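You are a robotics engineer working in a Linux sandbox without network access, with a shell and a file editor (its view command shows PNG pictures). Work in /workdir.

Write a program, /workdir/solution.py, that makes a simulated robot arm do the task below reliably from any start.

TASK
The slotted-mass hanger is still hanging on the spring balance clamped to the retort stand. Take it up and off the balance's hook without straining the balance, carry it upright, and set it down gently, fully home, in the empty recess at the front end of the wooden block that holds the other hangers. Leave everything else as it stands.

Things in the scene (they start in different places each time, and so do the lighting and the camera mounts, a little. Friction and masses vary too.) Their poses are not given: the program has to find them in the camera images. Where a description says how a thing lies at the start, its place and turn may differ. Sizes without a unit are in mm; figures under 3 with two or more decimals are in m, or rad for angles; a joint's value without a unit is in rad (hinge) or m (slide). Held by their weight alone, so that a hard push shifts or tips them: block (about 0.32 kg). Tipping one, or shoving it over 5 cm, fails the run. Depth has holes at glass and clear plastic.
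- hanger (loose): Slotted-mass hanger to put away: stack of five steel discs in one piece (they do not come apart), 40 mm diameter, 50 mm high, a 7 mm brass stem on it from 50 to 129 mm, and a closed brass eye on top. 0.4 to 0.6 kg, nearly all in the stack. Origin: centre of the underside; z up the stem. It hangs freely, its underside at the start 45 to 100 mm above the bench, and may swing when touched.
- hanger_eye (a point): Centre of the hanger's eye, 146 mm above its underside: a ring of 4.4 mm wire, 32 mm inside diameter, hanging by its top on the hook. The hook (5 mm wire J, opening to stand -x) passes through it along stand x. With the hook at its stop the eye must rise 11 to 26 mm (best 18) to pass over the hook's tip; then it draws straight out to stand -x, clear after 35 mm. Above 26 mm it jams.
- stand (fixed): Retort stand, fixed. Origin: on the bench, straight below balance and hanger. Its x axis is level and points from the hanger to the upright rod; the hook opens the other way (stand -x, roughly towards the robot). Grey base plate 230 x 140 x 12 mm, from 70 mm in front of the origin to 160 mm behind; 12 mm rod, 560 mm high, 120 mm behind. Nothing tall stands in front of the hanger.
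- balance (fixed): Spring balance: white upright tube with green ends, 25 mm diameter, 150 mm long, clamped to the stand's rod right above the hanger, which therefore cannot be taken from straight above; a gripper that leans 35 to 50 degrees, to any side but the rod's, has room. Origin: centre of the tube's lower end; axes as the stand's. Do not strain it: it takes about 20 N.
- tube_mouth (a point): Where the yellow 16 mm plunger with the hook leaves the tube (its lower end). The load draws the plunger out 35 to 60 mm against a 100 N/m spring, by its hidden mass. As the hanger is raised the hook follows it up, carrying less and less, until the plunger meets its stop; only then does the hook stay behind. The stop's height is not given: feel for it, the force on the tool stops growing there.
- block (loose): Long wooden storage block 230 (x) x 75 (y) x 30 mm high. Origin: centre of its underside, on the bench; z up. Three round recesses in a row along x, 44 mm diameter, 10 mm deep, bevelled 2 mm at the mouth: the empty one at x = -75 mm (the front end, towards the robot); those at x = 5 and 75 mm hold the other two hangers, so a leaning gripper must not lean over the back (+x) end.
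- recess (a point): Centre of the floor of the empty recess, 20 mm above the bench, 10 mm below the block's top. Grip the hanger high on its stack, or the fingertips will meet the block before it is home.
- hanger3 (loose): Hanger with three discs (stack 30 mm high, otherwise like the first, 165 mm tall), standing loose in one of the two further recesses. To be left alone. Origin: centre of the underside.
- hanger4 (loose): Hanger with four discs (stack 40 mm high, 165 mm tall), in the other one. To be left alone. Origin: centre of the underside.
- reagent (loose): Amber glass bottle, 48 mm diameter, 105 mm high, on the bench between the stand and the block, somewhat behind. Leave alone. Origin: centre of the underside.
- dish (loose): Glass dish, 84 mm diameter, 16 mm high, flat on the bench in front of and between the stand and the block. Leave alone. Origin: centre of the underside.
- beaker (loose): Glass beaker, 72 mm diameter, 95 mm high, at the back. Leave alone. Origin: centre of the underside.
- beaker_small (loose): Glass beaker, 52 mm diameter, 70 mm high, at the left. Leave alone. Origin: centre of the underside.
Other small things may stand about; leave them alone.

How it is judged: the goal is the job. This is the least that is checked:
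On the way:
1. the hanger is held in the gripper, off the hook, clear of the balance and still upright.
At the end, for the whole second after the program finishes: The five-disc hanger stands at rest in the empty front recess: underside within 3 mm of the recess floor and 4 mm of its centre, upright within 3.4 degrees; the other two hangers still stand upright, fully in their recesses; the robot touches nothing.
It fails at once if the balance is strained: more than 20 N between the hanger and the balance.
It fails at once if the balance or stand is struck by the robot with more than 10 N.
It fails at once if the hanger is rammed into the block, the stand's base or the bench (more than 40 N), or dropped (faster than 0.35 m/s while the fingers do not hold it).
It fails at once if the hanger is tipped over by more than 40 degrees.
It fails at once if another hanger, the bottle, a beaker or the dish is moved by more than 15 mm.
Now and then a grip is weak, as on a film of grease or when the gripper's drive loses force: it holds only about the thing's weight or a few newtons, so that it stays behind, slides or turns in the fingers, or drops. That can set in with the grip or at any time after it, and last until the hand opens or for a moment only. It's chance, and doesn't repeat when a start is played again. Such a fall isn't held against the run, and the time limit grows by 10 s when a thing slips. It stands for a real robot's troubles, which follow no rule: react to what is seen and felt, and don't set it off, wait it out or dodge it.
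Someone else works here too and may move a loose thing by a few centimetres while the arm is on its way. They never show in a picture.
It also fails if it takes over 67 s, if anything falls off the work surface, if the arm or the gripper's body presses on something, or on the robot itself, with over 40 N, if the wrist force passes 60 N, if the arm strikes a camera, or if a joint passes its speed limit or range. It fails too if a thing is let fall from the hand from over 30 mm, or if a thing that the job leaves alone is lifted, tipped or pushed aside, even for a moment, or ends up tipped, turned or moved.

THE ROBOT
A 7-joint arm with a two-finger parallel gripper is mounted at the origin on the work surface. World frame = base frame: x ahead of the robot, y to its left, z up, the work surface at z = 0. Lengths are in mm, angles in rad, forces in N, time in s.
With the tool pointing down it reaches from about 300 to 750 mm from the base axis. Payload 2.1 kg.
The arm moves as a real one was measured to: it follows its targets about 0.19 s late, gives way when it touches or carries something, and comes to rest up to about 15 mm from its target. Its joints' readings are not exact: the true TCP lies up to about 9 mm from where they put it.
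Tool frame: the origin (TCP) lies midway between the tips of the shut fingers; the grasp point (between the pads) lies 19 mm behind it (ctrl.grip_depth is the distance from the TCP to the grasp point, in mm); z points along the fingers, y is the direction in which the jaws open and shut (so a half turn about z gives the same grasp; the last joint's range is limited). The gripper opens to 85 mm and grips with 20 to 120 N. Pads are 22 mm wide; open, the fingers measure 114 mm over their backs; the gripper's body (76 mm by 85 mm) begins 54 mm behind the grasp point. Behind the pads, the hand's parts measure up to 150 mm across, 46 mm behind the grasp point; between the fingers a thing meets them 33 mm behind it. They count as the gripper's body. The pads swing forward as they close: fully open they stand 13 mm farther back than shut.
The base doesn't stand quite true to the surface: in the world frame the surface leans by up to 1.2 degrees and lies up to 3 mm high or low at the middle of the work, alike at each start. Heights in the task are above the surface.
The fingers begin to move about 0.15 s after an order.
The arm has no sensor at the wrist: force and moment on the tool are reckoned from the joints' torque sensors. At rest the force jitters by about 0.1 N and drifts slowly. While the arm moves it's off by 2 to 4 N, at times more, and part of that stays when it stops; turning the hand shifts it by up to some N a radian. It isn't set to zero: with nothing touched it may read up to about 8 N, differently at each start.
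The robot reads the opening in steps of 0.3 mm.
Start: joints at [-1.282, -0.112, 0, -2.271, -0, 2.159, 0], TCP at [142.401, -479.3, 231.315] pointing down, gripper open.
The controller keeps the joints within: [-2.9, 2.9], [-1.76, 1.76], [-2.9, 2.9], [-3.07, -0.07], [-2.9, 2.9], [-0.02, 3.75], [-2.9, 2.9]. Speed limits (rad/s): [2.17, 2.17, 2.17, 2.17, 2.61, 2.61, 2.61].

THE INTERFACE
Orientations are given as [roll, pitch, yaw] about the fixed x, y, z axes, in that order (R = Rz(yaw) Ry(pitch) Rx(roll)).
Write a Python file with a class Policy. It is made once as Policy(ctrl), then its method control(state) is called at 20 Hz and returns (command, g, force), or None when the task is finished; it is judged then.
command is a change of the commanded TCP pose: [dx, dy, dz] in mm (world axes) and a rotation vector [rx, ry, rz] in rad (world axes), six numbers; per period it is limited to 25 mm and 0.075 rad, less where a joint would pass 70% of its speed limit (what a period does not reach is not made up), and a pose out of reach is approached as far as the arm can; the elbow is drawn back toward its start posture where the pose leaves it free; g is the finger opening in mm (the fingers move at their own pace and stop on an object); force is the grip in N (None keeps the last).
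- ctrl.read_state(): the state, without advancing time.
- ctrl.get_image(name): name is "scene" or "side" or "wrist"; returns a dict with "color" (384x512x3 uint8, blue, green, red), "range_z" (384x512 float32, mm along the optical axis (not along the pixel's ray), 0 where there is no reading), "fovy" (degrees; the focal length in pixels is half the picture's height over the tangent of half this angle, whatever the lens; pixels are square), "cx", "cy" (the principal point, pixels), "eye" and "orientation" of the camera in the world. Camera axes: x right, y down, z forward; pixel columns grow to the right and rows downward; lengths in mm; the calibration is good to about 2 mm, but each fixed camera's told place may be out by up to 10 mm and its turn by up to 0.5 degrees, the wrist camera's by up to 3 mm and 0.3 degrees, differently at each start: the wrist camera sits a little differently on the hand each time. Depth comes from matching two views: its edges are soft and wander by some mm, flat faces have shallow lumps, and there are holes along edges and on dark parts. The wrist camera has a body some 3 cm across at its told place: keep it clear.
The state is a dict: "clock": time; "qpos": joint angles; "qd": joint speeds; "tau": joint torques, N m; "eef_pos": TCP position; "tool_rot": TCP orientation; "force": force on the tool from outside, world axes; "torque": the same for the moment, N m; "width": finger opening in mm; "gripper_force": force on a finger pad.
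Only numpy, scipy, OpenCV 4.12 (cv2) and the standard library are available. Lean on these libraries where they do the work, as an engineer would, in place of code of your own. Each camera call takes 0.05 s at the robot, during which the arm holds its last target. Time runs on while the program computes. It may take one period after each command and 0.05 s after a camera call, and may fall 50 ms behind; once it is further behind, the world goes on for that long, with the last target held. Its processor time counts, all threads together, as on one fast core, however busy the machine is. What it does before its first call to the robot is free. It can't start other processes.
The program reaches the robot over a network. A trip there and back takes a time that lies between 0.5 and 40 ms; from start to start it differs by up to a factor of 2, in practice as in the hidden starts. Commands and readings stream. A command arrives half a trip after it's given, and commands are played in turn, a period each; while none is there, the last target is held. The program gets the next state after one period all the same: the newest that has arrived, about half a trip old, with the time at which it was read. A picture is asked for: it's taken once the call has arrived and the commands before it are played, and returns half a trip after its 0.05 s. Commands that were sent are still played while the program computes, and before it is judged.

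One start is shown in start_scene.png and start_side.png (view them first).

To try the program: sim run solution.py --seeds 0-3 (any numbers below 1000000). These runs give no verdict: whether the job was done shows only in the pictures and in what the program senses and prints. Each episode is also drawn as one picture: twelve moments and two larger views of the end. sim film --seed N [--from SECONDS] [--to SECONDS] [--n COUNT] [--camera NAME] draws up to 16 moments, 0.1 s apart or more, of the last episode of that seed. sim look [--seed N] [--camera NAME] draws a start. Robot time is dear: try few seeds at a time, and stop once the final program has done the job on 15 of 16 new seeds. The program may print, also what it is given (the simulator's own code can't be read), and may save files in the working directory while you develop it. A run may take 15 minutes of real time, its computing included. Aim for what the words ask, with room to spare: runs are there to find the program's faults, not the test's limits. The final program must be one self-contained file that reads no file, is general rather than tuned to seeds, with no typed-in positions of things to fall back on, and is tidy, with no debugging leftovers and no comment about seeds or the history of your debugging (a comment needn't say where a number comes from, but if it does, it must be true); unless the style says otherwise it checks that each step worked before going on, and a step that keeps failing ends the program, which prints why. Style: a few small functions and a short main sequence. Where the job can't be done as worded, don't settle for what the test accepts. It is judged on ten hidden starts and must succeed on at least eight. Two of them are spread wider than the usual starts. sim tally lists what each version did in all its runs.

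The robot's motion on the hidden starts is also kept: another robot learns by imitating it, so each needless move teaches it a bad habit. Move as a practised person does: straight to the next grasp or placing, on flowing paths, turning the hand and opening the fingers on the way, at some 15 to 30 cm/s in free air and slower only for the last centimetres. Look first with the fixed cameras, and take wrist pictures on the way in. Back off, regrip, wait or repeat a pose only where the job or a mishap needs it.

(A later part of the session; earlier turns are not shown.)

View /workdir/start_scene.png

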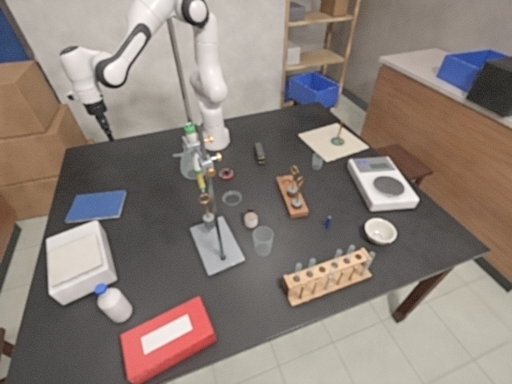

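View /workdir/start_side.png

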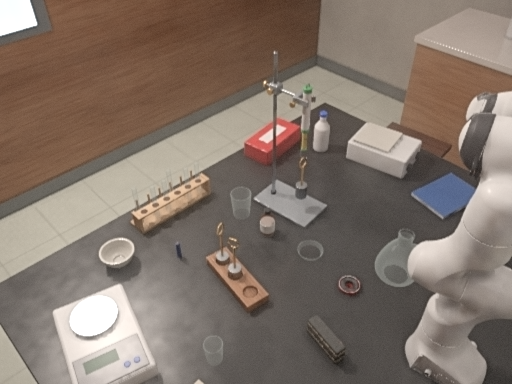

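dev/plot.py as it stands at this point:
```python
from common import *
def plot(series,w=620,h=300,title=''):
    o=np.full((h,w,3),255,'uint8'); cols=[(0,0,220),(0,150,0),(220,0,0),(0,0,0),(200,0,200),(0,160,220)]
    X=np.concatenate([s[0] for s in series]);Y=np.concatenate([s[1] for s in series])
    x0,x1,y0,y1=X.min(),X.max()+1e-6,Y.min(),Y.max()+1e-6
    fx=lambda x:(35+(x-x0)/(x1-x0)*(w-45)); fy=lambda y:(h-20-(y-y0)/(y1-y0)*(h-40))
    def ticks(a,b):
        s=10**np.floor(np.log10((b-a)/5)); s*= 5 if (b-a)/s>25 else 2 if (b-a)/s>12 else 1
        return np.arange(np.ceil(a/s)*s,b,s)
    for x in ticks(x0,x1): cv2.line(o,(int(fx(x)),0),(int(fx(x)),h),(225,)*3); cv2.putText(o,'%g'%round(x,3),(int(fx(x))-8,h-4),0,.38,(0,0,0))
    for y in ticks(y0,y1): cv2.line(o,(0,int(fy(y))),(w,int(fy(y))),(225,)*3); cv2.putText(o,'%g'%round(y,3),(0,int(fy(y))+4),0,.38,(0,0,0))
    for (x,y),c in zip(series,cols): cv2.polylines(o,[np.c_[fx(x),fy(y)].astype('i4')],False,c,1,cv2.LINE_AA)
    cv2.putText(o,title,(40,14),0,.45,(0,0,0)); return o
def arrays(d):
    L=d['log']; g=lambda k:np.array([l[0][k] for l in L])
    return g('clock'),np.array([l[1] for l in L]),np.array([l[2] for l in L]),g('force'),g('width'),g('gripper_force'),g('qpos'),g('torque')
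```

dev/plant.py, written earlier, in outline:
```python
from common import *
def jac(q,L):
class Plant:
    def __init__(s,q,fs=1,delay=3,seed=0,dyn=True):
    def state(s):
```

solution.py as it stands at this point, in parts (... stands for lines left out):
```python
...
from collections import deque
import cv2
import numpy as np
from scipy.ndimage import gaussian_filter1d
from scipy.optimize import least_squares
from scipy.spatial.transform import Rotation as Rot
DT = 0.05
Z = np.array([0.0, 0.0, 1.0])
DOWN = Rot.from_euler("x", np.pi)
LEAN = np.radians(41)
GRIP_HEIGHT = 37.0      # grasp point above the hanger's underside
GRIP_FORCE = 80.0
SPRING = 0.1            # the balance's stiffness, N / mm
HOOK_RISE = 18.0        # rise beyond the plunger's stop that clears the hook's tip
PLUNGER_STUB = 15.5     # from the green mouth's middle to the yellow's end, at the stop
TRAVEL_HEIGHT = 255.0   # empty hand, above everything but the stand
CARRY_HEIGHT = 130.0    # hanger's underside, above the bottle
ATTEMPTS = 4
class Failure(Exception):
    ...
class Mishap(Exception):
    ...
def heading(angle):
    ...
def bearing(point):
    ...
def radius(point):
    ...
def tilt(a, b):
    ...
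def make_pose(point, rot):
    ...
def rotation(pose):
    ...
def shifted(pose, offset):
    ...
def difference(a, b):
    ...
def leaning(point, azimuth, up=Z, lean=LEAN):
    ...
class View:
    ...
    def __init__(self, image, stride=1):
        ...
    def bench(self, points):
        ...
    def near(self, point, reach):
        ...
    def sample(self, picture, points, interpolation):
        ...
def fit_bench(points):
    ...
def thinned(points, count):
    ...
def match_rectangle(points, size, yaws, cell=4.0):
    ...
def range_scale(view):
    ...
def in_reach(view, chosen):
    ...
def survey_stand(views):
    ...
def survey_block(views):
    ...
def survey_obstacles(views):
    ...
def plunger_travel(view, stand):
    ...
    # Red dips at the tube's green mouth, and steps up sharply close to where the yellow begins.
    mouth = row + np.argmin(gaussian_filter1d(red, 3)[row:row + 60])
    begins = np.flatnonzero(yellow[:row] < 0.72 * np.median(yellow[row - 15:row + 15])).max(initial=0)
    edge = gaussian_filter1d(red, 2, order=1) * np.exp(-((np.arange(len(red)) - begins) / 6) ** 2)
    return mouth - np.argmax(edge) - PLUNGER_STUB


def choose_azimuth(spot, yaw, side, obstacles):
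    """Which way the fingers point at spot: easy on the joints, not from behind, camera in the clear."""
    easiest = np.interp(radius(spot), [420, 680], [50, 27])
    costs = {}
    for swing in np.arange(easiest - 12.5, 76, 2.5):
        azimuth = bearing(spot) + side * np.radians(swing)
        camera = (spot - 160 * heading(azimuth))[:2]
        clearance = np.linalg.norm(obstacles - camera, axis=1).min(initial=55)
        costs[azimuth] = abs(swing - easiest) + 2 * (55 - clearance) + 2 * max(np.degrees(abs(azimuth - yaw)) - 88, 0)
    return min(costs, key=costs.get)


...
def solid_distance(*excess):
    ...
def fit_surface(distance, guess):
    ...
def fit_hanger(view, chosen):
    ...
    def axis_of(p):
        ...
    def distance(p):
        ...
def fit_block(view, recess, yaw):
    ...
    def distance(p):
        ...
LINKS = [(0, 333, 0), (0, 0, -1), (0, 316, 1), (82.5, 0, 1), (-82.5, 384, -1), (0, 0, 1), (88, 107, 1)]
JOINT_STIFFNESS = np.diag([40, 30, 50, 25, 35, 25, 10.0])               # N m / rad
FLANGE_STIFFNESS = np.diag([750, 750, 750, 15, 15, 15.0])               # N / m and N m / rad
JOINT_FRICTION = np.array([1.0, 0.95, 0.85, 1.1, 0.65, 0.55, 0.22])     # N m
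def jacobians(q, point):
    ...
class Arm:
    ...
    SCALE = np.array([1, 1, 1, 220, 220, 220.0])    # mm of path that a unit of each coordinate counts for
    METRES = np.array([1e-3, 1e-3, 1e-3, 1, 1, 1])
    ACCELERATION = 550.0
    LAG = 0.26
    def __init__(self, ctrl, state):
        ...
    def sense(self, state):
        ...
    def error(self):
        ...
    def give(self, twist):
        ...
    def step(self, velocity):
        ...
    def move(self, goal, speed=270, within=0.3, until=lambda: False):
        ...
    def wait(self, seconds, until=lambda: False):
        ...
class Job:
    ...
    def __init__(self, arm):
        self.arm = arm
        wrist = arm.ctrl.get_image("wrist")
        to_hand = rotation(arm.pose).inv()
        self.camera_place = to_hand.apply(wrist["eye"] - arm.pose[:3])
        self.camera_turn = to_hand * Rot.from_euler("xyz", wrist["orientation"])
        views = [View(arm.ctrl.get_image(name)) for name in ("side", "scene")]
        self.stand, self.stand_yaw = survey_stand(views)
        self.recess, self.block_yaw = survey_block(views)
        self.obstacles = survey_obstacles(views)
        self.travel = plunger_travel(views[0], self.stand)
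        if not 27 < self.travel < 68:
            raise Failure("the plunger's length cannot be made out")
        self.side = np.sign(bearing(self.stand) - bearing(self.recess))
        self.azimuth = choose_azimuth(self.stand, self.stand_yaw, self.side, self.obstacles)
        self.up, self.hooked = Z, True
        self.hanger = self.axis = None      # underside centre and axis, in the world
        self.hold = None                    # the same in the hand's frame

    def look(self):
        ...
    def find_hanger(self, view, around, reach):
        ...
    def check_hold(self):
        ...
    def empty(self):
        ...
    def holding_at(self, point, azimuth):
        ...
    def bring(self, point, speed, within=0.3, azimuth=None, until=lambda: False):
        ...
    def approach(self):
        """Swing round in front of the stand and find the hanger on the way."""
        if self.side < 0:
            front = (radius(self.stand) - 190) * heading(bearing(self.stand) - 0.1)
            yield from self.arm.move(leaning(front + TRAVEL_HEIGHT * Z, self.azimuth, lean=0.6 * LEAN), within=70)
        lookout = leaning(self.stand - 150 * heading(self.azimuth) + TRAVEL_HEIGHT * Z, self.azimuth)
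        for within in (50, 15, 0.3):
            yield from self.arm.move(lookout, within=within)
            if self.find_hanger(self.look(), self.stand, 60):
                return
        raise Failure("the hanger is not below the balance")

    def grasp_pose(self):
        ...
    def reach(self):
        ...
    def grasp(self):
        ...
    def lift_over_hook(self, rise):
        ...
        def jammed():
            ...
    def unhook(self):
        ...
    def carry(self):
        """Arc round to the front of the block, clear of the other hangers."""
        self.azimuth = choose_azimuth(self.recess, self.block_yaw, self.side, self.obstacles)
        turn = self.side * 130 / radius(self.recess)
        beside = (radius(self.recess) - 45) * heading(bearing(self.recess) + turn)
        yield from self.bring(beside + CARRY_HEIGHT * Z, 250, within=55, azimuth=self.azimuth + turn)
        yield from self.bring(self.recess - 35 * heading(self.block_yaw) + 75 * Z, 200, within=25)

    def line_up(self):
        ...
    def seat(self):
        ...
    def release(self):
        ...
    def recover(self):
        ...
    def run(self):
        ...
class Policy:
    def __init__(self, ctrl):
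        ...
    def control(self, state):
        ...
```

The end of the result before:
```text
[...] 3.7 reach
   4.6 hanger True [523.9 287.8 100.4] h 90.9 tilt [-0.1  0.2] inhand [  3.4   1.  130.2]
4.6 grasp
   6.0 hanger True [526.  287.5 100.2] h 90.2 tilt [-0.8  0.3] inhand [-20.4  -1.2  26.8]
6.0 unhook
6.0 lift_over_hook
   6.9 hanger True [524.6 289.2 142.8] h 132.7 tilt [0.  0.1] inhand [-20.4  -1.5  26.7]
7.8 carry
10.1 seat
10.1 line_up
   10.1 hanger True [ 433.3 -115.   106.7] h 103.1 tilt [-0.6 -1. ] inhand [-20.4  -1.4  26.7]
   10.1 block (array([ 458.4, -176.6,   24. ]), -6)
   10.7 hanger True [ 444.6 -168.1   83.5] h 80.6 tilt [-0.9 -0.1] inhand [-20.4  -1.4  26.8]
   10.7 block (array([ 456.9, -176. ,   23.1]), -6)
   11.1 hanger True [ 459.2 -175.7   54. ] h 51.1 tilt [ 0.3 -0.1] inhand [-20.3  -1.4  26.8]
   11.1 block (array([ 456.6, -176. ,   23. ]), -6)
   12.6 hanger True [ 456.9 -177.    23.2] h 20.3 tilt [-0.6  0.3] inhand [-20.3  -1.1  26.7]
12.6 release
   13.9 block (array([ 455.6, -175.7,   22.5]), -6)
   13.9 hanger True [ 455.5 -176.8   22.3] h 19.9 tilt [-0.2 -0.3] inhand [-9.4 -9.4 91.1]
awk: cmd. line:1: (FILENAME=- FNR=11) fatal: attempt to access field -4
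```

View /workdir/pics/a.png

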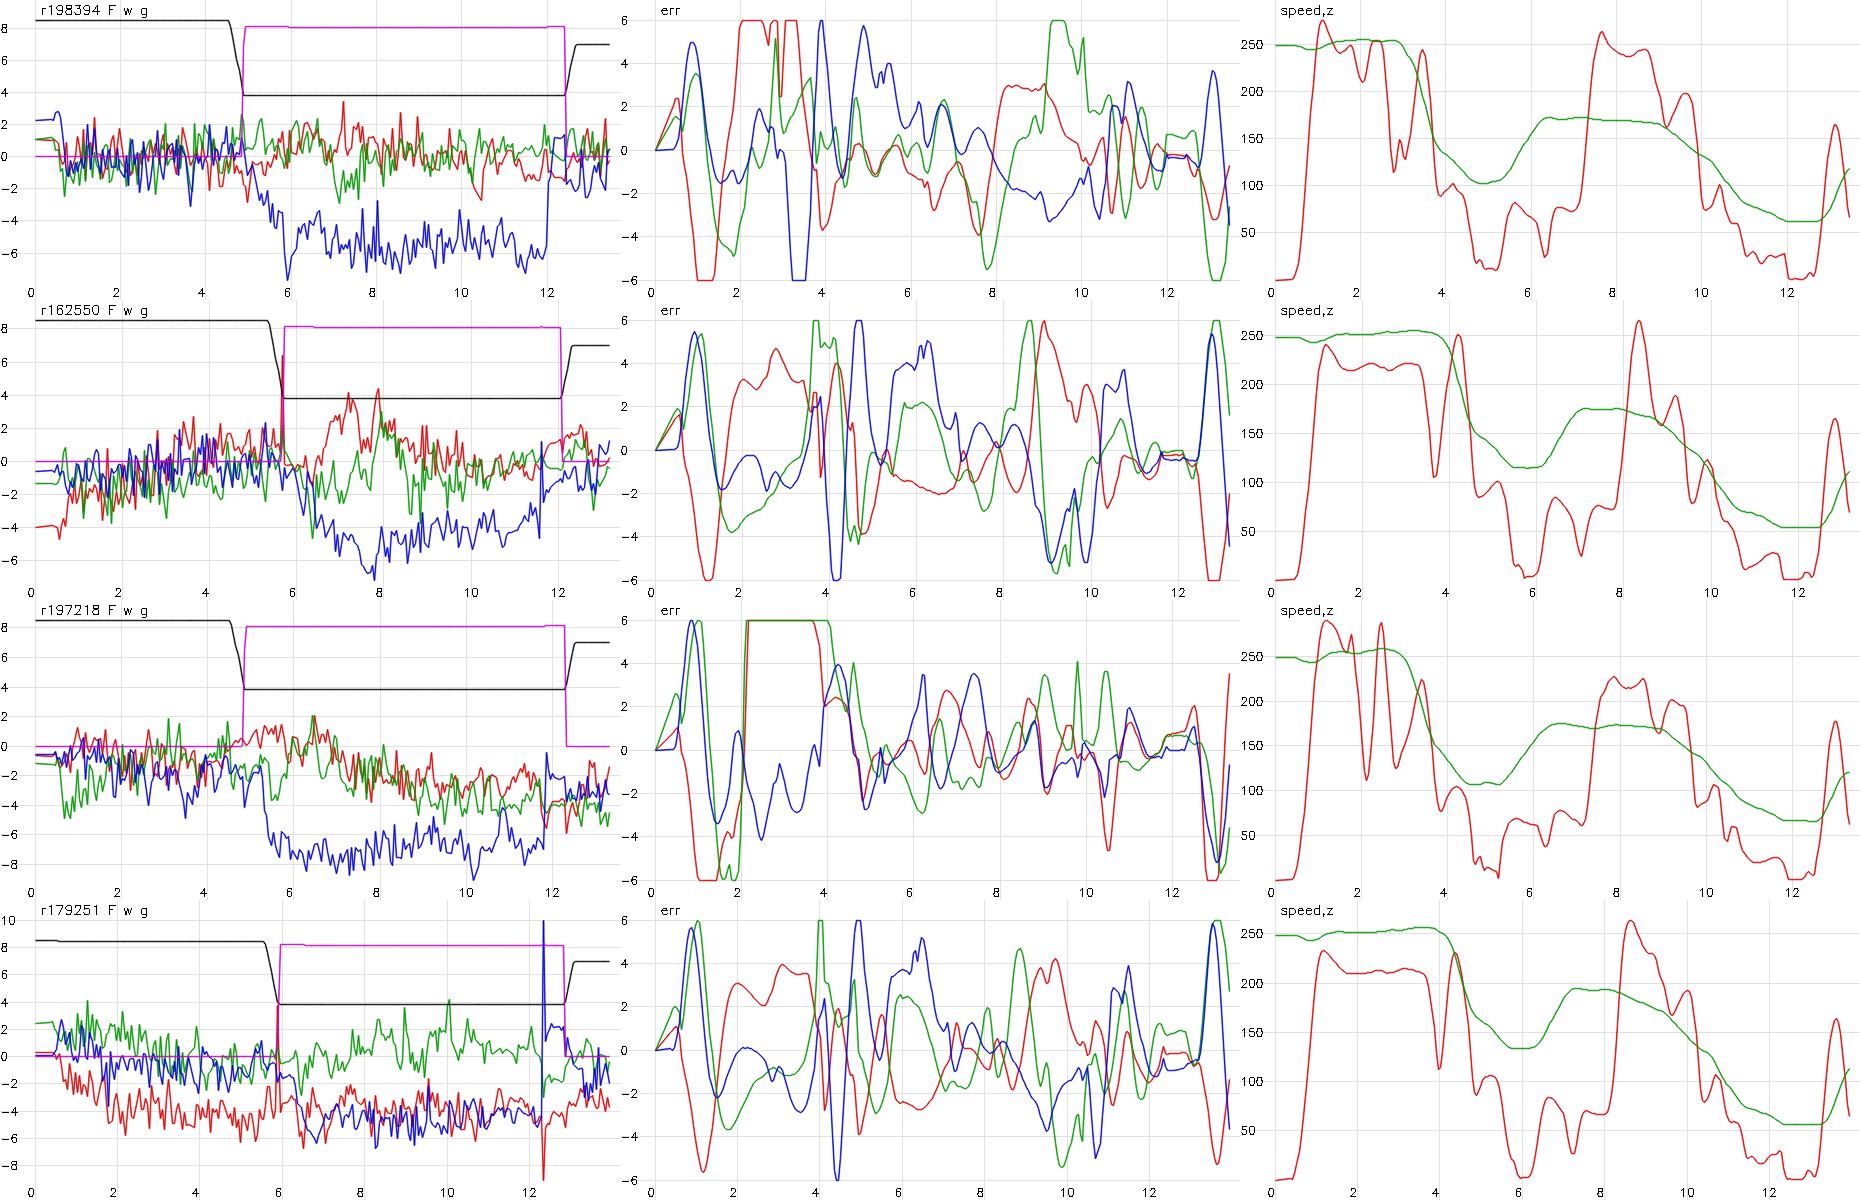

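```bash
cd /workdir; cat > dev/v16.py <<'E'
from plot import *
import sys
from scipy.signal import lfilter
np.set_printoptions(precision=2,suppress=True,linewidth=190)
rows=[]
for k in sys.argv[1:]:
    d=load(k); t,T,P,F,W,G,Q,M=arrays(d); TR=np.array([l[3] for l in d['log']]); m=np.minimum(Q-LO,HI-Q)
    i,j=np.unravel_index(m.argmin(),m.shape); print(k,'joint',j+1,'t',t[i],Q[i],P[i])
    rows.append(np.hstack([plot([(t,Q[:,i]) for i in(0,1,2,3,4,6)],title=k+' q1 q2 q3 q4 q5 q7'),plot([(t,TR[:,i]*(1 if i<3 else 220)) for i in range(6)],title='trim'),plot([(T[:,1],T[:,0]),(P[:,1],P[:,0])],title='path')]))
    S=T+TR; res=[]
    ts=t.copy(); ts[:-1]=t[1:]-.05
    for dl in np.arange(.1,.3,.01):
        for tau in(.005,.04,.06,.08,.1,.13):
            tt=np.arange(0,t[-1],.005); x=np.array([np.interp(tt-dl,np.c_[ts-.049,ts].ravel(),np.c_[np.r_[s[0],s[:-1]],s].ravel()) for s in S.T[:3]]).T
            a=np.exp(-.005/tau); y=lfilter([1-a],[1,-a],x-x[0],axis=0)+x[0]
            e=(P[:,:3]-np.array([np.interp(t,tt,y[:,i]) for i in range(3)]).T)[t>3]
            res.append((np.diff(e[::4],axis=0).std().round(2),round(dl,2),tau))
    print(np.array(sorted(res)[:4]).tolist())
cv2.imwrite('/workdir/pics/a.png',np.vstack(rows))
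E
python3 dev/v16.py r198394 r162550 r197218 r179251
```

View /workdir/pics/a.png

```text
r198394 joint 4 t 9.175 [ 0.08 -0.27  0.35 -2.8  -1.37  2.69  2.1 ] [415.03 126.07 160.68  -0.02  -0.72  -0.42]
[[1.97, 0.22, 0.06], [1.97, 0.23, 0.06], [1.97, 0.25, 0.04], [1.98, 0.24, 0.04]]
r162550 joint 4 t 2.6083 [-0.46 -0.62  0.04 -2.88  0.36  2.65 -0.63] [ 385.49 -158.26  254.26   -0.     -0.45   -0.08]
[[1.71, 0.24, 0.06], [1.71, 0.26, 0.04], [1.73, 0.29, 0.005], [1.74, 0.22, 0.08]]
r197218 joint 4 t 2.025 [-0.99 -1.24  0.6  -3.05  0.56  2.16  0.2 ] [ 251.19 -169.53  254.08    0.05   -0.34   -1.14]
[[1.37, 0.26, 0.005], [1.4, 0.23, 0.04], [1.41, 0.22, 0.04], [1.41, 0.25, 0.005]]
r179251 joint 4 t 2.8333 [-0.36 -0.95  0.03 -3.05  0.4   2.46 -0.81] [335.   -81.11 254.03  -0.01  -0.46   0.21]
[[1.64, 0.23, 0.06], [1.65, 0.25, 0.04], [1.66, 0.21, 0.08], [1.66, 0.22, 0.06]]
```

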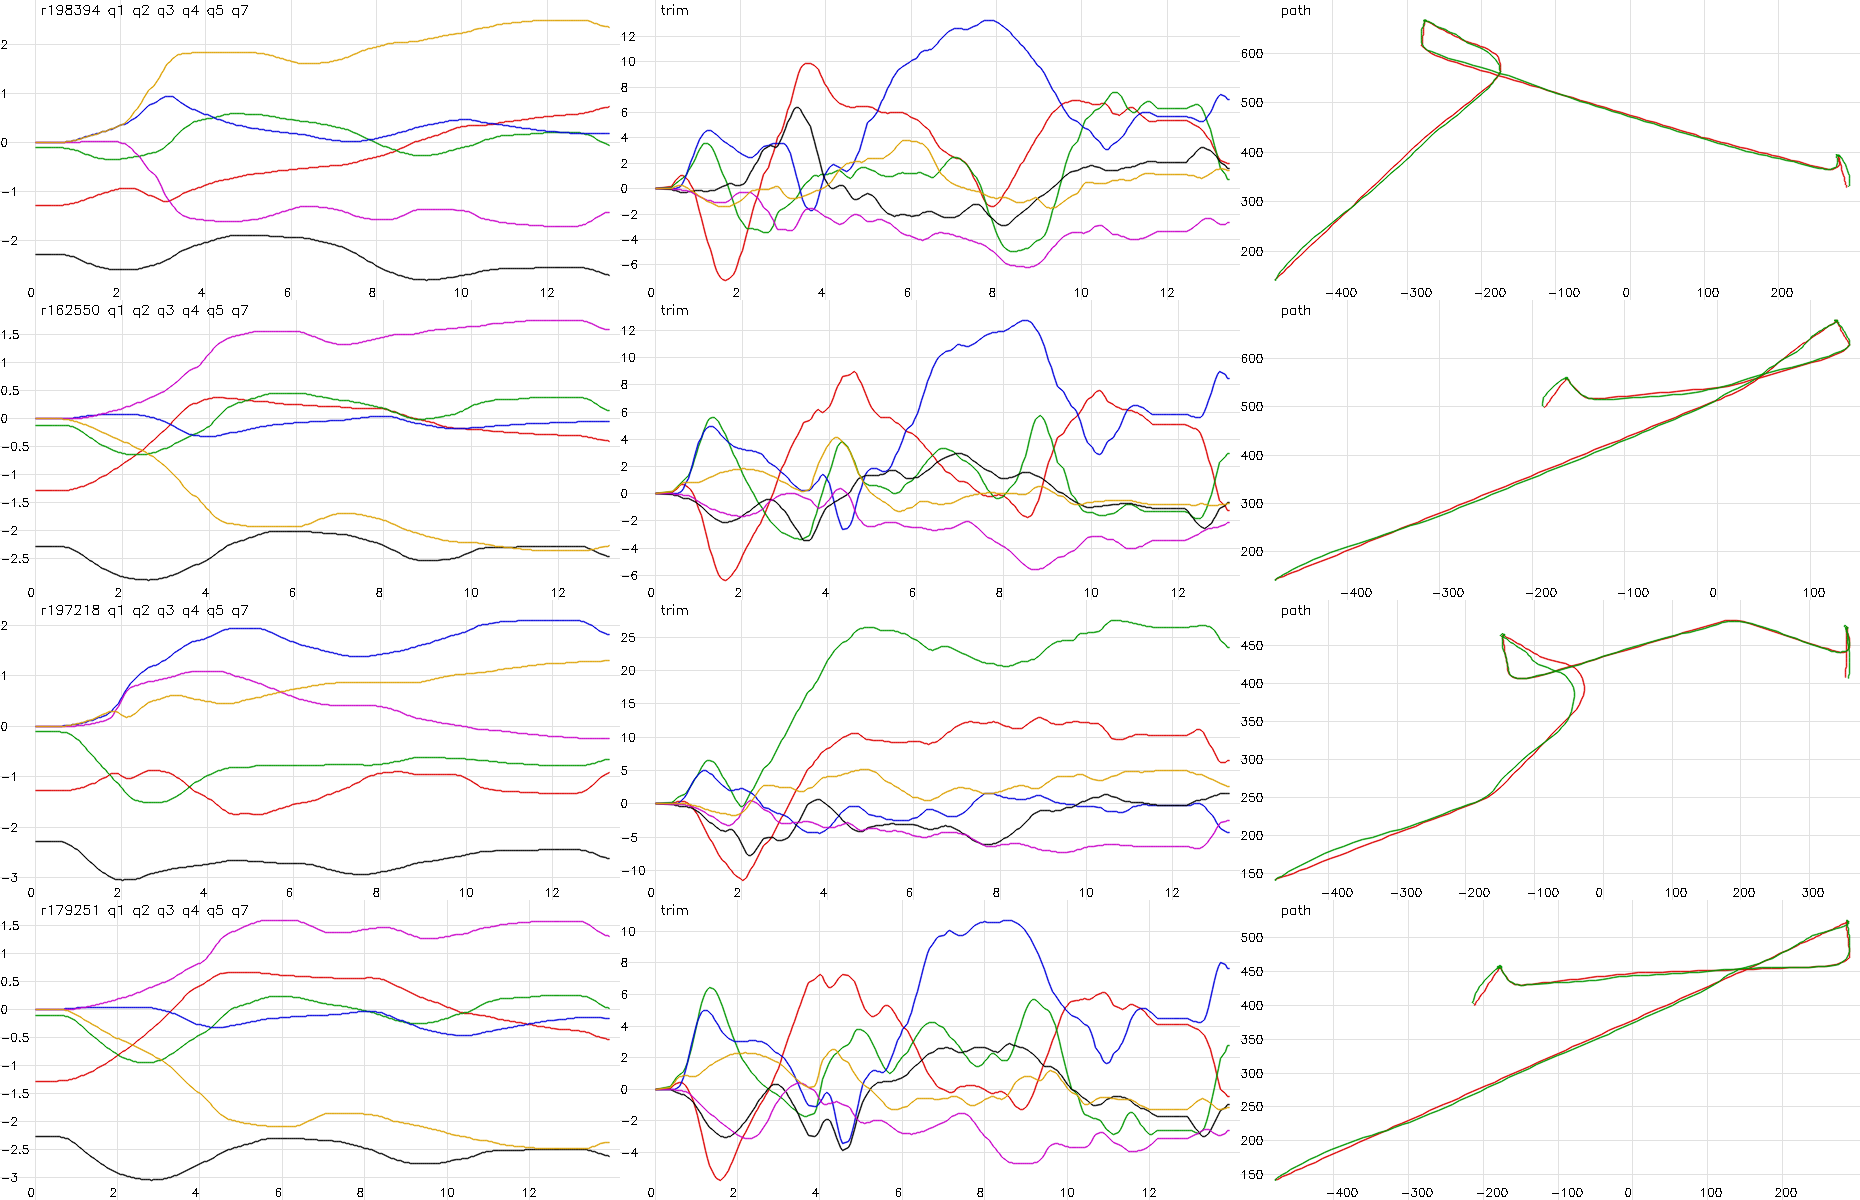

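```bash
cd /workdir; export OMP_NUM_THREADS=1 OPENBLAS_NUM_THREADS=1; cat > dev/t3.py <<'E'
import sys; sys.path.insert(0,'/workdir')
from plant import *
import solution as so; from solution import *
from multiprocessing import Pool
np.set_printoptions(precision=2,suppress=True,linewidth=190)
def seg(p,a,b):
    a,b=np.array(a,float),np.array(b,float); t=np.clip((p-a)@(b-a)/((b-a)@(b-a)),0,1); return np.linalg.norm(p-a-t[:,None]*(b-a),axis=1)
def spheres(q,w):
    F=frames(q); T=F[-1]; R=T[:3,:3]; g=T[:3,3]+261.7*R[:,2]; y=w/2
    loc=[(0,s*(y+7),z,13) for s in(-1,1) for z in(5,-15)]+[(0,s*(y+14),-46,20) for s in(-1,1)]+[(0,0,-90,45),(0,0,-130,45),(0,0,-170,50),(0,0,-210,55),(0,0,-262,55),(0,0,-300,50),(-84,-11,-124,22)]
    P=[(*(g+R@l[:3]),l[3]) for l in loc]; W=F[5][:3,3]; E=F[3][:3,3]
    P+=[(*W,65),(*(W+60*F[5][:3,2]),55),(*(W-60*F[5][:3,2]),55)]+[(*(W+(E-W)*t),65) for t in(.25,.5,.75)]
    return np.array(P)
def layout(seed):
    r=np.random.default_rng(seed); w=30*(seed%3==0); sg=r.choice([-1,1])
    while 1:
        S=np.array([r.uniform(450-w,680+w),sg*r.uniform(110-w,310+w),0]); B=np.array([r.uniform(390-w,570+w),-sg*r.uniform(110-w,360+w),20])
        if abs(S[1]-B[1])>290 and radius(B)>450-w: break
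    return S,np.radians(r.uniform(-1,1)*(20+w/3)),B,np.radians(r.uniform(-1,1)*(20+w/3)),r.uniform(45,100)
def trial(seed,full=False):
    S,sy,B,by,h=layout(seed); pl=Plant(Q0,dyn=False,delay=1); arm=Arm(pl,pl.state()); arm.give=lambda t:np.zeros(6); arm.error=lambda:np.zeros(6)
    j=Job.__new__(Job); j.arm=arm; j.stand,j.stand_yaw,j.recess,j.block_yaw=S,sy,B,by; j.obstacles=np.array([[220+55*np.cos(a),-150+55*np.sin(a)] for a in np.arange(0,6.3,.3)]); j.travel=50; j.up=Z; j.hooked=True
    j.side=np.sign(bearing(S)-bearing(B)); j.azimuth=choose_azimuth(S,sy,j.side,j.obstacles); j.axis=Z; j.hanger=S+h*Z; ph=['approach']; seen=[]
    def look():
        if not seen: 
            p=arm.pose; R=rotation(p); c=(R*Rot.from_euler('y',.33)).inv().apply(j.hanger+25*Z-p[:3]-R.apply([-84,-11,-124])); seen.append(np.degrees(np.arctan2(c[:2],c[2])))
    j.look=look; j.find_hanger=lambda *a:True; j.empty=lambda:False; so.fit_block=lambda *a:(B,by)
    j.hold=rotation(leaning(S,0)).inv().apply([-GRIP_HEIGHT*Z,Z]); j.rest=j.hanger
    def ch(): j.hanger=arm.pose[:3]-GRIP_HEIGHT*Z
    j.check_hold=ch
    def seq():
        for n in('approach','reach','grasp','unhook','carry','seat'):
            ph[0]=n; yield from getattr(j,n)()
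        yield from arm.move(shifted(arm.target,55*Z-65*heading(j.azimuth)))
    M=[];C=[];Q=[];PH=[]
    for c in seq():
        pl.step(c[0]); arm.sense(pl.state()); Q.append(pl.q); PH.append(ph[0]); P=spheres(pl.q,85 if ph[0] in('approach','reach','grasp') else 40); p,r=P[:,:3],P[:,3]
        rod=S+120*heading(sy); H=arm.pose[:3]-GRIP_HEIGHT*Z
        c=[min((seg(p,rod,rod+560*Z)-r-6).min(),(seg(p,S+290*Z,S+500*Z)-r-15).min(),(seg(p,S+440*Z,rod+440*Z)-r-35).min()),
           (seg(p,S+h*Z,S+300*Z)-r-20).min() if ph[0] in('approach','reach') else 999,
           min(min((seg(p,B+o*heading(by),B+o*heading(by)+120*Z)-r-4).min(),(np.linalg.norm(p-B-o*heading(by)-146*Z,axis=1)-r-21).min()) for o in(80,150)),
           min((seg(p,[220,-150,0],[220,-150,170])-r-22).min(),(seg(p,[220,-150,0],[220,-150,45])-r-57).min()),
           (seg(p[:-3],[0,0,0],[0,0,333])-r[:-3]-70).min()]
        C.append(c)
    Q=np.array(Q); m=np.minimum(Q-LO,HI-Q); C=np.array(C)
    return np.r_[seed,S[:2],B[:2],m.min(),m.min(0).argmin()+1,m.min(1).argmin()*.05,abs(Q[:,2]).max(),(abs(np.diff(Q,axis=0))*20/[2.17,2.17,2.17,2.17,2.61,2.61,2.61]).max(),C.min(0),seen[0],len(Q)*.05]
if __name__=='__main__':
    with Pool(4) as P: R=np.array(P.map(trial,range(120)))
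    names='seed Sx Sy Bx By margin joint t q3 speed stand hanger others flask base vx vy T'.split()
    print(names)
    for n,sg in(('margin',1),('q3',-1),('speed',-1),('stand',1),('hanger',1),('others',1),('flask',1),('base',1)):
        i=names.index(n); print(n,np.percentile(R[:,i],[0,5,50,95,100]))
        for r in R[np.argsort(sg*R[:,i])[:3]]: print('    ',' '.join('%.2f'%x if abs(x)<5 else '%d'%x for x in r))
    print('view',R[:,15:17].min(0),R[:,15:17].max(0),'T',R[:,17].mean())
E
time python3 dev/t3.py
```

```text
['seed', 'Sx', 'Sy', 'Bx', 'By', 'margin', 'joint', 't', 'q3', 'speed', 'stand', 'hanger', 'others', 'flask', 'base', 'vx', 'vy', 'T']
margin [-0.08  0.02  0.15  0.29  0.49]
     60 427 -94 597 347 -0.08 4.00 1.65 2.30 0.51 1.91 45 52 51 39 1.19 -4.98 11
     108 441 -203 574 216 0.00 4.00 1.45 2.07 0.45 12 46 57 50 67 -1.78 -5 11
     63 469 -175 429 208 0.01 4.00 1.55 1.84 0.54 14 45 55 55 69 -2.00 -5 11
q3 [0.26 0.29 0.47 2.24 2.38]
     105 707 -105 481 202 0.29 4.00 7 2.38 1.10 13 46 45 155 150 -0.53 -5 11
     60 427 -94 597 347 -0.08 4.00 1.65 2.30 0.51 1.91 45 52 51 39 1.19 -4.98 11
     68 645 -244 502 353 0.20 1.00 3.95 2.29 0.93 13 44 51 140 189 -0.59 -5 12
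speed [0.37 0.39 0.47 0.8  1.1 ]
     105 707 -105 481 202 0.29 4.00 7 2.38 1.10 13 46 45 155 150 -0.53 -5 11
     68 645 -244 502 353 0.20 1.00 3.95 2.29 0.93 13 44 51 140 189 -0.59 -5 12
     62 621 -266 441 283 0.23 1.00 3.80 2.23 0.86 4.15 47 60 135 137 1.99 -5 11
stand [ 1.84  2.43 14.16 32.16 33.88]
     49 586 -188 502 273 0.24 4.00 1.70 2.00 0.63 1.84 46 55 122 144 2.16 -4.81 11
     60 427 -94 597 347 -0.08 4.00 1.65 2.30 0.51 1.91 45 52 51 39 1.19 -4.98 11
     107 559 -210 522 232 0.21 4.00 1.60 2.00 0.60 1.94 47 60 112 133 2.04 -5 11
hanger [43.55 43.95 46.02 48.2  48.81]
     30 544 -103 502 322 0.10 4.00 1.75 2.04 0.60 29 43 59 72 100 -4.52 -5 11
     24 537 -229 481 254 0.18 4.00 1.55 2.01 0.68 30 43 48 90 126 -4.57 -5 11
     65 569 -184 431 345 0.20 4.00 1.65 2.06 0.69 32 43 53 109 132 -4.76 -5 11
others [31.14 44.68 54.03 62.84 64.21]
     27 511 -111 437 368 0.05 4.00 1.65 1.99 0.54 25 45 31 57 82 -4.12 -5 12
     93 577 199 464 -285 0.11 4.00 2.10 0.42 0.46 16 45 38 62 97 0.60 -2.58 12
     15 656 169 370 -257 0.19 4.00 2.00 0.47 0.39 20 46 41 14 95 -0.19 -2.67 12
flask [ 14.63  23.62  71.15 147.56 156.58]
     72 421 140 387 -301 0.07 4.00 2.15 0.43 0.43 16 45 58 14 58 -2.63 -2.06 12
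     15 656 169 370 -257 0.19 4.00 2.00 0.47 0.39 20 46 41 14 95 -0.19 -2.67 12
     52 582 213 391 -247 0.11 4.00 2.10 0.47 0.48 33 46 55 16 97 -2.30 -2.39 12
base [ 39.27  70.27 106.46 159.78 222.16]
     60 427 -94 597 347 -0.08 4.00 1.65 2.30 0.51 1.91 45 52 51 39 1.19 -4.98 11
     72 421 140 387 -301 0.07 4.00 2.15 0.43 0.43 16 45 58 14 58 -2.63 -2.06 12
     25 494 308 531 -140 0.01 4.00 2.30 0.39 0.41 3.27 48 58 62 66 3.78 -1.78 12
view [-5.84 -6.02] [ 4.41 -1.55] T 11.940833333333334

real	0m10.223s
user	0m36.643s
sys	0m0.084s
```

```bash
cd /workdir; export OMP_NUM_THREADS=1 OPENBLAS_NUM_THREADS=1; cat > dev/t4.py <<'E'
from t3 import *
import itertools
def run(a):
    p,seed=a
    def approach(self):
        b,r=bearing(self.stand),radius(self.stand)
        lookout = self.stand - p['d'] * heading(self.azimuth) + TRAVEL_HEIGHT * Z
        az=self.azimuth
        if self.side < 0:
            az=min(az,b-np.radians(p['sw']))
            front = (r - p['f']) * heading(b - p['db'])
            yield from self.arm.move(leaning(front + TRAVEL_HEIGHT * Z, min(az,b-np.radians(p['sv'])), lean=p['l'] * LEAN), within=70)
        else:
            front=lookout+(self.arm.pose[:3]-lookout)*p['g']
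            yield from self.arm.move(leaning(front, az+(self.arm.pose[5]-az)*p['ga'], lean=p['l'] * LEAN), within=70)
        yield from self.arm.move(leaning(lookout,az,lean=p['l2']*LEAN), within=50); self.look()
    Job.approach=approach
    return trial(seed)
if __name__=='__main__':
  with Pool(4) as P:
    base=dict(d=150,sw=0,sv=0,f=180,db=.1,l=.1,l2=1,g=.35,ga=.25)
    for sg,vars_ in((-1,[{},dict(l=0),dict(sv=60),dict(sv=60,sw=50),dict(sv=75,sw=50),dict(l2=.7),dict(l2=.7,sv=60),dict(l2=.5,l=0),dict(l2=.7,sv=60,sw=50,d=170),dict(l2=.7,sv=75,sw=60,l=.3),dict(l=0,l2=.6,sv=60,sw=45,db=0)]),(1,[{},dict(l=0),dict(l2=.7),dict(g=.25,ga=.15,l=.2),dict(g=.3,ga=.3,l=.1,l2=.7)])):
        seeds=[s for s in range(120) if np.sign(layout(s)[0][1])==sg]
        for v in vars_:
            R=np.array(P.map(run,[({**base,**v},s) for s in seeds]))
            print(sg,v,'margin',np.percentile(R[:,5],[0,10]),'flips',(R[:,8]>1.5).sum(),'q3',np.percentile(R[:,8],[90,100]),'spd %.2f'%R[:,9].max(),R[:,10:15].min(0).round(),'view',R[:,15:17].min(0).round(),R[:,15:17].max(0).round())
E
sed -i 's/-p\[:3\]-R.apply(\[-84,-11,-124\])); seen.append(np.degrees(np.arctan2(c\[:2\],c\[2\])))/-p[:3]-R.apply([-84,-11,-124])); seen.append(np.degrees(np.arctan2(c[:2],c[2])))/' dev/t3.py; cd dev; time python3 t4.py
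```

```text
-1 {} margin [0.03 0.14] flips 46 q3 [2.2  2.31] spd 2.19 [ 2. 44. 31. 49. 78.] view [-3. -5.] [ 4. -3.]
-1 {'l': 0} margin [0.03 0.14] flips 44 q3 [2.15 2.31] spd 2.63 [ 2. 44. 31. 49. 78.] view [-3. -4.] [ 5. -3.]
-1 {'sv': 60} margin [0.04 0.15] flips 37 q3 [2.06 2.3 ] spd 1.13 [ 2. 44. 31. 47. 78.] view [-4. -6.] [ 4. -4.]
-1 {'sv': 60, 'sw': 50} margin [0.04 0.15] flips 30 q3 [2.04 2.3 ] spd 0.98 [ 2. 44. 31. 47. 78.] view [ -5. -15.] [ 3. -6.]
-1 {'sv': 75, 'sw': 50} margin [0.04 0.16] flips 27 q3 [2.03 2.3 ] spd 1.16 [ 2. 44. 31. 45. 79.] view [ -6. -15.] [ 3. -6.]
-1 {'l2': 0.7} margin [0.03 0.15] flips 31 q3 [2.05 2.31] spd 2.50 [ 2. 44. 31. 49. 78.] view [ 3. -5.] [10. -4.]
-1 {'l2': 0.7, 'sv': 60} margin [0.04 0.15] flips 28 q3 [2.04 2.3 ] spd 1.51 [ 2. 44. 31. 48. 78.] view [ 2. -7.] [ 9. -5.]
-1 {'l2': 0.5, 'l': 0} margin [0.03 0.15] flips 22 q3 [2.04 2.3 ] spd 1.97 [ 2. 44. 31. 49. 78.] view [ 7. -6.] [14. -4.]
-1 {'l2': 0.7, 'sv': 60, 'sw': 50, 'd': 170} margin [0.04 0.16] flips 27 q3 [2.04 2.3 ] spd 1.90 [ 2. 45. 31. 47. 78.] view [  2. -16.] [10. -6.]
-1 {'l2': 0.7, 'sv': 75, 'sw': 60, 'l': 0.3} margin [0.04 0.17] flips 16 q3 [2.02 2.3 ] spd 1.50 [ 2. 43. 31. 46. 80.] view [ -3. -20.] [  6. -11.]
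-1 {'l': 0, 'l2': 0.6, 'sv': 60, 'sw': 45, 'db': 0} margin [0.04 0.16] flips 18 q3 [2.03 2.3 ] spd 1.35 [ 2. 43. 31. 45. 78.] view [  5. -13.] [12. -5.]
1 {} margin [0.11 0.21] flips 0 q3 [0.41 0.45] spd 0.42 [ 2. 45. 38. 15. 59.] view [-1. -2.] [ 6. -1.]
1 {'l': 0} margin [0.11 0.22] flips 0 q3 [0.41 0.45] spd 0.43 [ 2. 45. 38. 15. 59.] view [-1. -2.] [ 6. -1.]
1 {'l2': 0.7} margin [0.11 0.23] flips 0 q3 [0.39 0.45] spd 0.60 [ 2. 45. 38. 15. 59.] view [ 6. -2.] [13. -1.]
1 {'g': 0.25, 'ga': 0.15, 'l': 0.2} margin [0.11 0.23] flips 0 q3 [0.41 0.45] spd 0.42 [ 2. 45. 38. 15. 59.] view [-1. -2.] [ 7. -0.]
1 {'g': 0.3, 'ga': 0.3, 'l': 0.1, 'l2': 0.7} margin [0.1  0.23] flips 0 q3 [0.4  0.45] spd 0.61 [ 2. 45. 38. 15. 59.] view [ 6. -3.] [12. -1.]

real	1m24.842s
user	4m46.254s
sys	0m0.154s
```

```bash
cd /workdir; export OMP_NUM_THREADS=1 OPENBLAS_NUM_THREADS=1; python3 - <<'E'
s=open('solution.py').read()
s=s.replace("def choose_azimuth(spot, yaw, side, obstacles):","def choose_azimuth(spot, yaw, obstacles):").replace("bearing(spot) + side * np.radians(swing)","bearing(spot) + np.radians(swing)")
s=s.replace("        self.side = np.sign(bearing(self.stand) - bearing(self.recess))\n","").replace("self.side, self.obstacles","self.obstacles")
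a=s.index('        """Swing round in front'); b=s.index("        for within in (50")
s=s[:a]+'''        """Travel to the stand, turning the hand and then leaning it, and find the hanger on the way."""
        lookout = leaning(self.stand - 150 * heading(self.azimuth) + TRAVEL_HEIGHT * Z, self.azimuth)
        turned = lookout + (self.arm.pose - lookout) * [0.35, 0.35, 0.35, 0, 0.9, 0.25]
        yield from self.arm.move(turned, within=70)
'''+s[b:]
s=s.replace("turn = self.side * 130 /","turn = np.sign(bearing(self.stand) - bearing(self.recess)) * 130 /")
open('solution.py','w').write(s)
s=open('dev/t3.py').read()
s=s.replace("j.side=np.sign(bearing(S)-bearing(B)); ","").replace("j.side,","")
s=s.replace("seen[0],len(Q)*.05]","seen[0],len(Q)*.05,C.argmin(0)*.05,np.degrees([sy,by,az0,j.azimuth])]").replace("    M=[];C=[]","    az0=j.azimuth;M=[];C=[]")
open('dev/t3.py','w').write(s)
E
python3 dev/t3.py
```

```text
['seed', 'Sx', 'Sy', 'Bx', 'By', 'margin', 'joint', 't', 'q3', 'speed', 'stand', 'hanger', 'others', 'flask', 'base', 'vx', 'vy', 'T']
margin [0.11 0.21 0.32 0.46 0.55]
     72 421 140 387 -301 0.11 4.00 7 0.39 0.40 16 46 58 14 58 -0.32 -1.42 12 5 3.90 8 8 7 -11 4.40 66 5
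     83 460 235 445 -195 0.19 4.00 2.80 0.39 0.39 17 45 58 34 97 1.83 -0.93 12 6 4.15 9 8 7 -10 15 68 20
     31 465 244 475 -279 0.19 4.00 2.80 0.37 0.42 21 45 52 54 117 0.73 -1.14 12 6 4.20 12 1.70 8 -18 -17 68 7
q3 [0.19 0.23 0.32 0.42 0.45]
     4.00 567 305 404 -261 0.26 4.00 9 0.45 0.38 26 45 51 27 108 0.52 -1.35 13 6 4.40 9 9 8 -4.94 12 58 11
     10 497 275 416 -238 0.22 4.00 2.80 0.45 0.36 4.80 48 58 25 96 5 -1.12 12 6 4.15 9 9 8 -14 7 65 14
     33 584 316 421 -262 0.30 4.00 9 0.44 0.38 13 47 49 39 120 3.01 -1.44 13 6 4.35 9 9 9 -8 15 56 11
speed [0.35 0.36 0.41 0.53 0.54]
     81 481 -317 506 217 0.37 4.00 1.85 0.32 0.54 27 46 38 61 144 0.89 -3.30 11 4.50 2.60 10 6 6 0.18 -2.08 2.78 61
     36 535 -312 456 291 0.36 4.00 6 0.36 0.54 4.12 49 36 84 141 5 -3.21 11 4.65 2.55 10 6 7 0.66 2.13 2.05 71
     69 572 -304 536 227 0.49 4.00 1.90 0.31 0.53 16 45 40 123 190 2.34 -2.65 11 4.80 2.75 10 6 7 19 2.68 1.73 58
stand [-9.59  2.43 14.22 30.32 33.88]
     60 427 -94 597 347 0.22 4.00 6 0.33 0.41 -9 47 50 46 103 6 -2.45 11 7 3.10 10 6 6 3.03 28 45 57
     49 586 -188 502 273 0.42 4.00 2.15 0.28 0.48 1.84 47 40 128 176 6 -2.65 11 5 2.95 9 2.60 2.30 -19 11 14 65
     107 559 -210 522 232 0.40 4.00 2.10 0.27 0.48 1.94 47 38 114 168 5 -2.58 11 4.90 2.85 10 6 2.20 -16 -3.38 13 60
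hanger [44.25 45.17 46.67 48.81 49.08]
     92 467 -180 450 119 0.24 4.00 6 0.37 0.47 19 44 31 29 101 -0.74 -2.91 10 4.95 3.00 8 6 7 14 -18 21 60
     106 459 134 473 -351 0.21 4.00 2.65 0.32 0.41 18 44 61 57 96 0.39 -1.37 12 5 3.90 11 1.85 7 -14 -6 61 -1.55
     73 519 163 567 -164 0.25 4.00 2.70 0.24 0.42 23 44 62 70 133 0.19 -1.33 12 5 4.00 10 1.70 2.90 -18 14 56 18
others [22.79 28.23 46.59 61.9  64.21]
     27 511 -111 437 368 0.29 4.00 2.35 0.36 0.45 21 45 22 61 126 1.16 -3.13 11 4.95 3.15 9 6 6 17 -29 28 64
     23 597 -135 410 273 0.32 4.00 7 0.29 0.45 25 47 25 112 127 0.47 -2.24 11 5 3.20 9 6 7 14 -11 20 77
     47 623 -203 408 351 0.39 7 10 0.37 0.49 4.51 48 26 136 151 5 -3.03 11 5 2.95 9 6 7 -7 -11 11 75
flask [ 14.63  23.62  66.78 146.62 160.33]
     72 421 140 387 -301 0.11 4.00 7 0.39 0.40 16 46 58 14 58 -0.32 -1.42 12 5 3.90 8 8 7 -11 4.40 66 5
     15 656 169 370 -257 0.22 4.00 8 0.41 0.40 20 46 41 14 95 1.69 -1.96 12 6 4.05 9 8 8 -21 13 41 12
     52 582 213 391 -247 0.23 4.00 8 0.41 0.40 32 46 55 16 100 -0.28 -1.66 12 5 4.15 11 8 8 18 -4.08 52 13
base [ 58.69  98.25 140.66 191.17 222.84]
     72 421 140 387 -301 0.11 4.00 7 0.39 0.40 16 46 58 14 58 -0.32 -1.42 12 5 3.90 8 8 7 -11 4.40 66 5
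     80 454 117 497 -256 0.20 4.00 6 0.29 0.35 6 48 62 56 89 4.16 -1.41 11 5 3.70 10 1.85 6 -11 5 60 10
     15 656 169 370 -257 0.22 4.00 8 0.41 0.40 20 46 41 14 95 1.69 -1.96 12 6 4.05 9 8 8 -21 13 41 12
view [-1.04 -3.69] [ 6.59 -0.86] T 11.986666666666666
```

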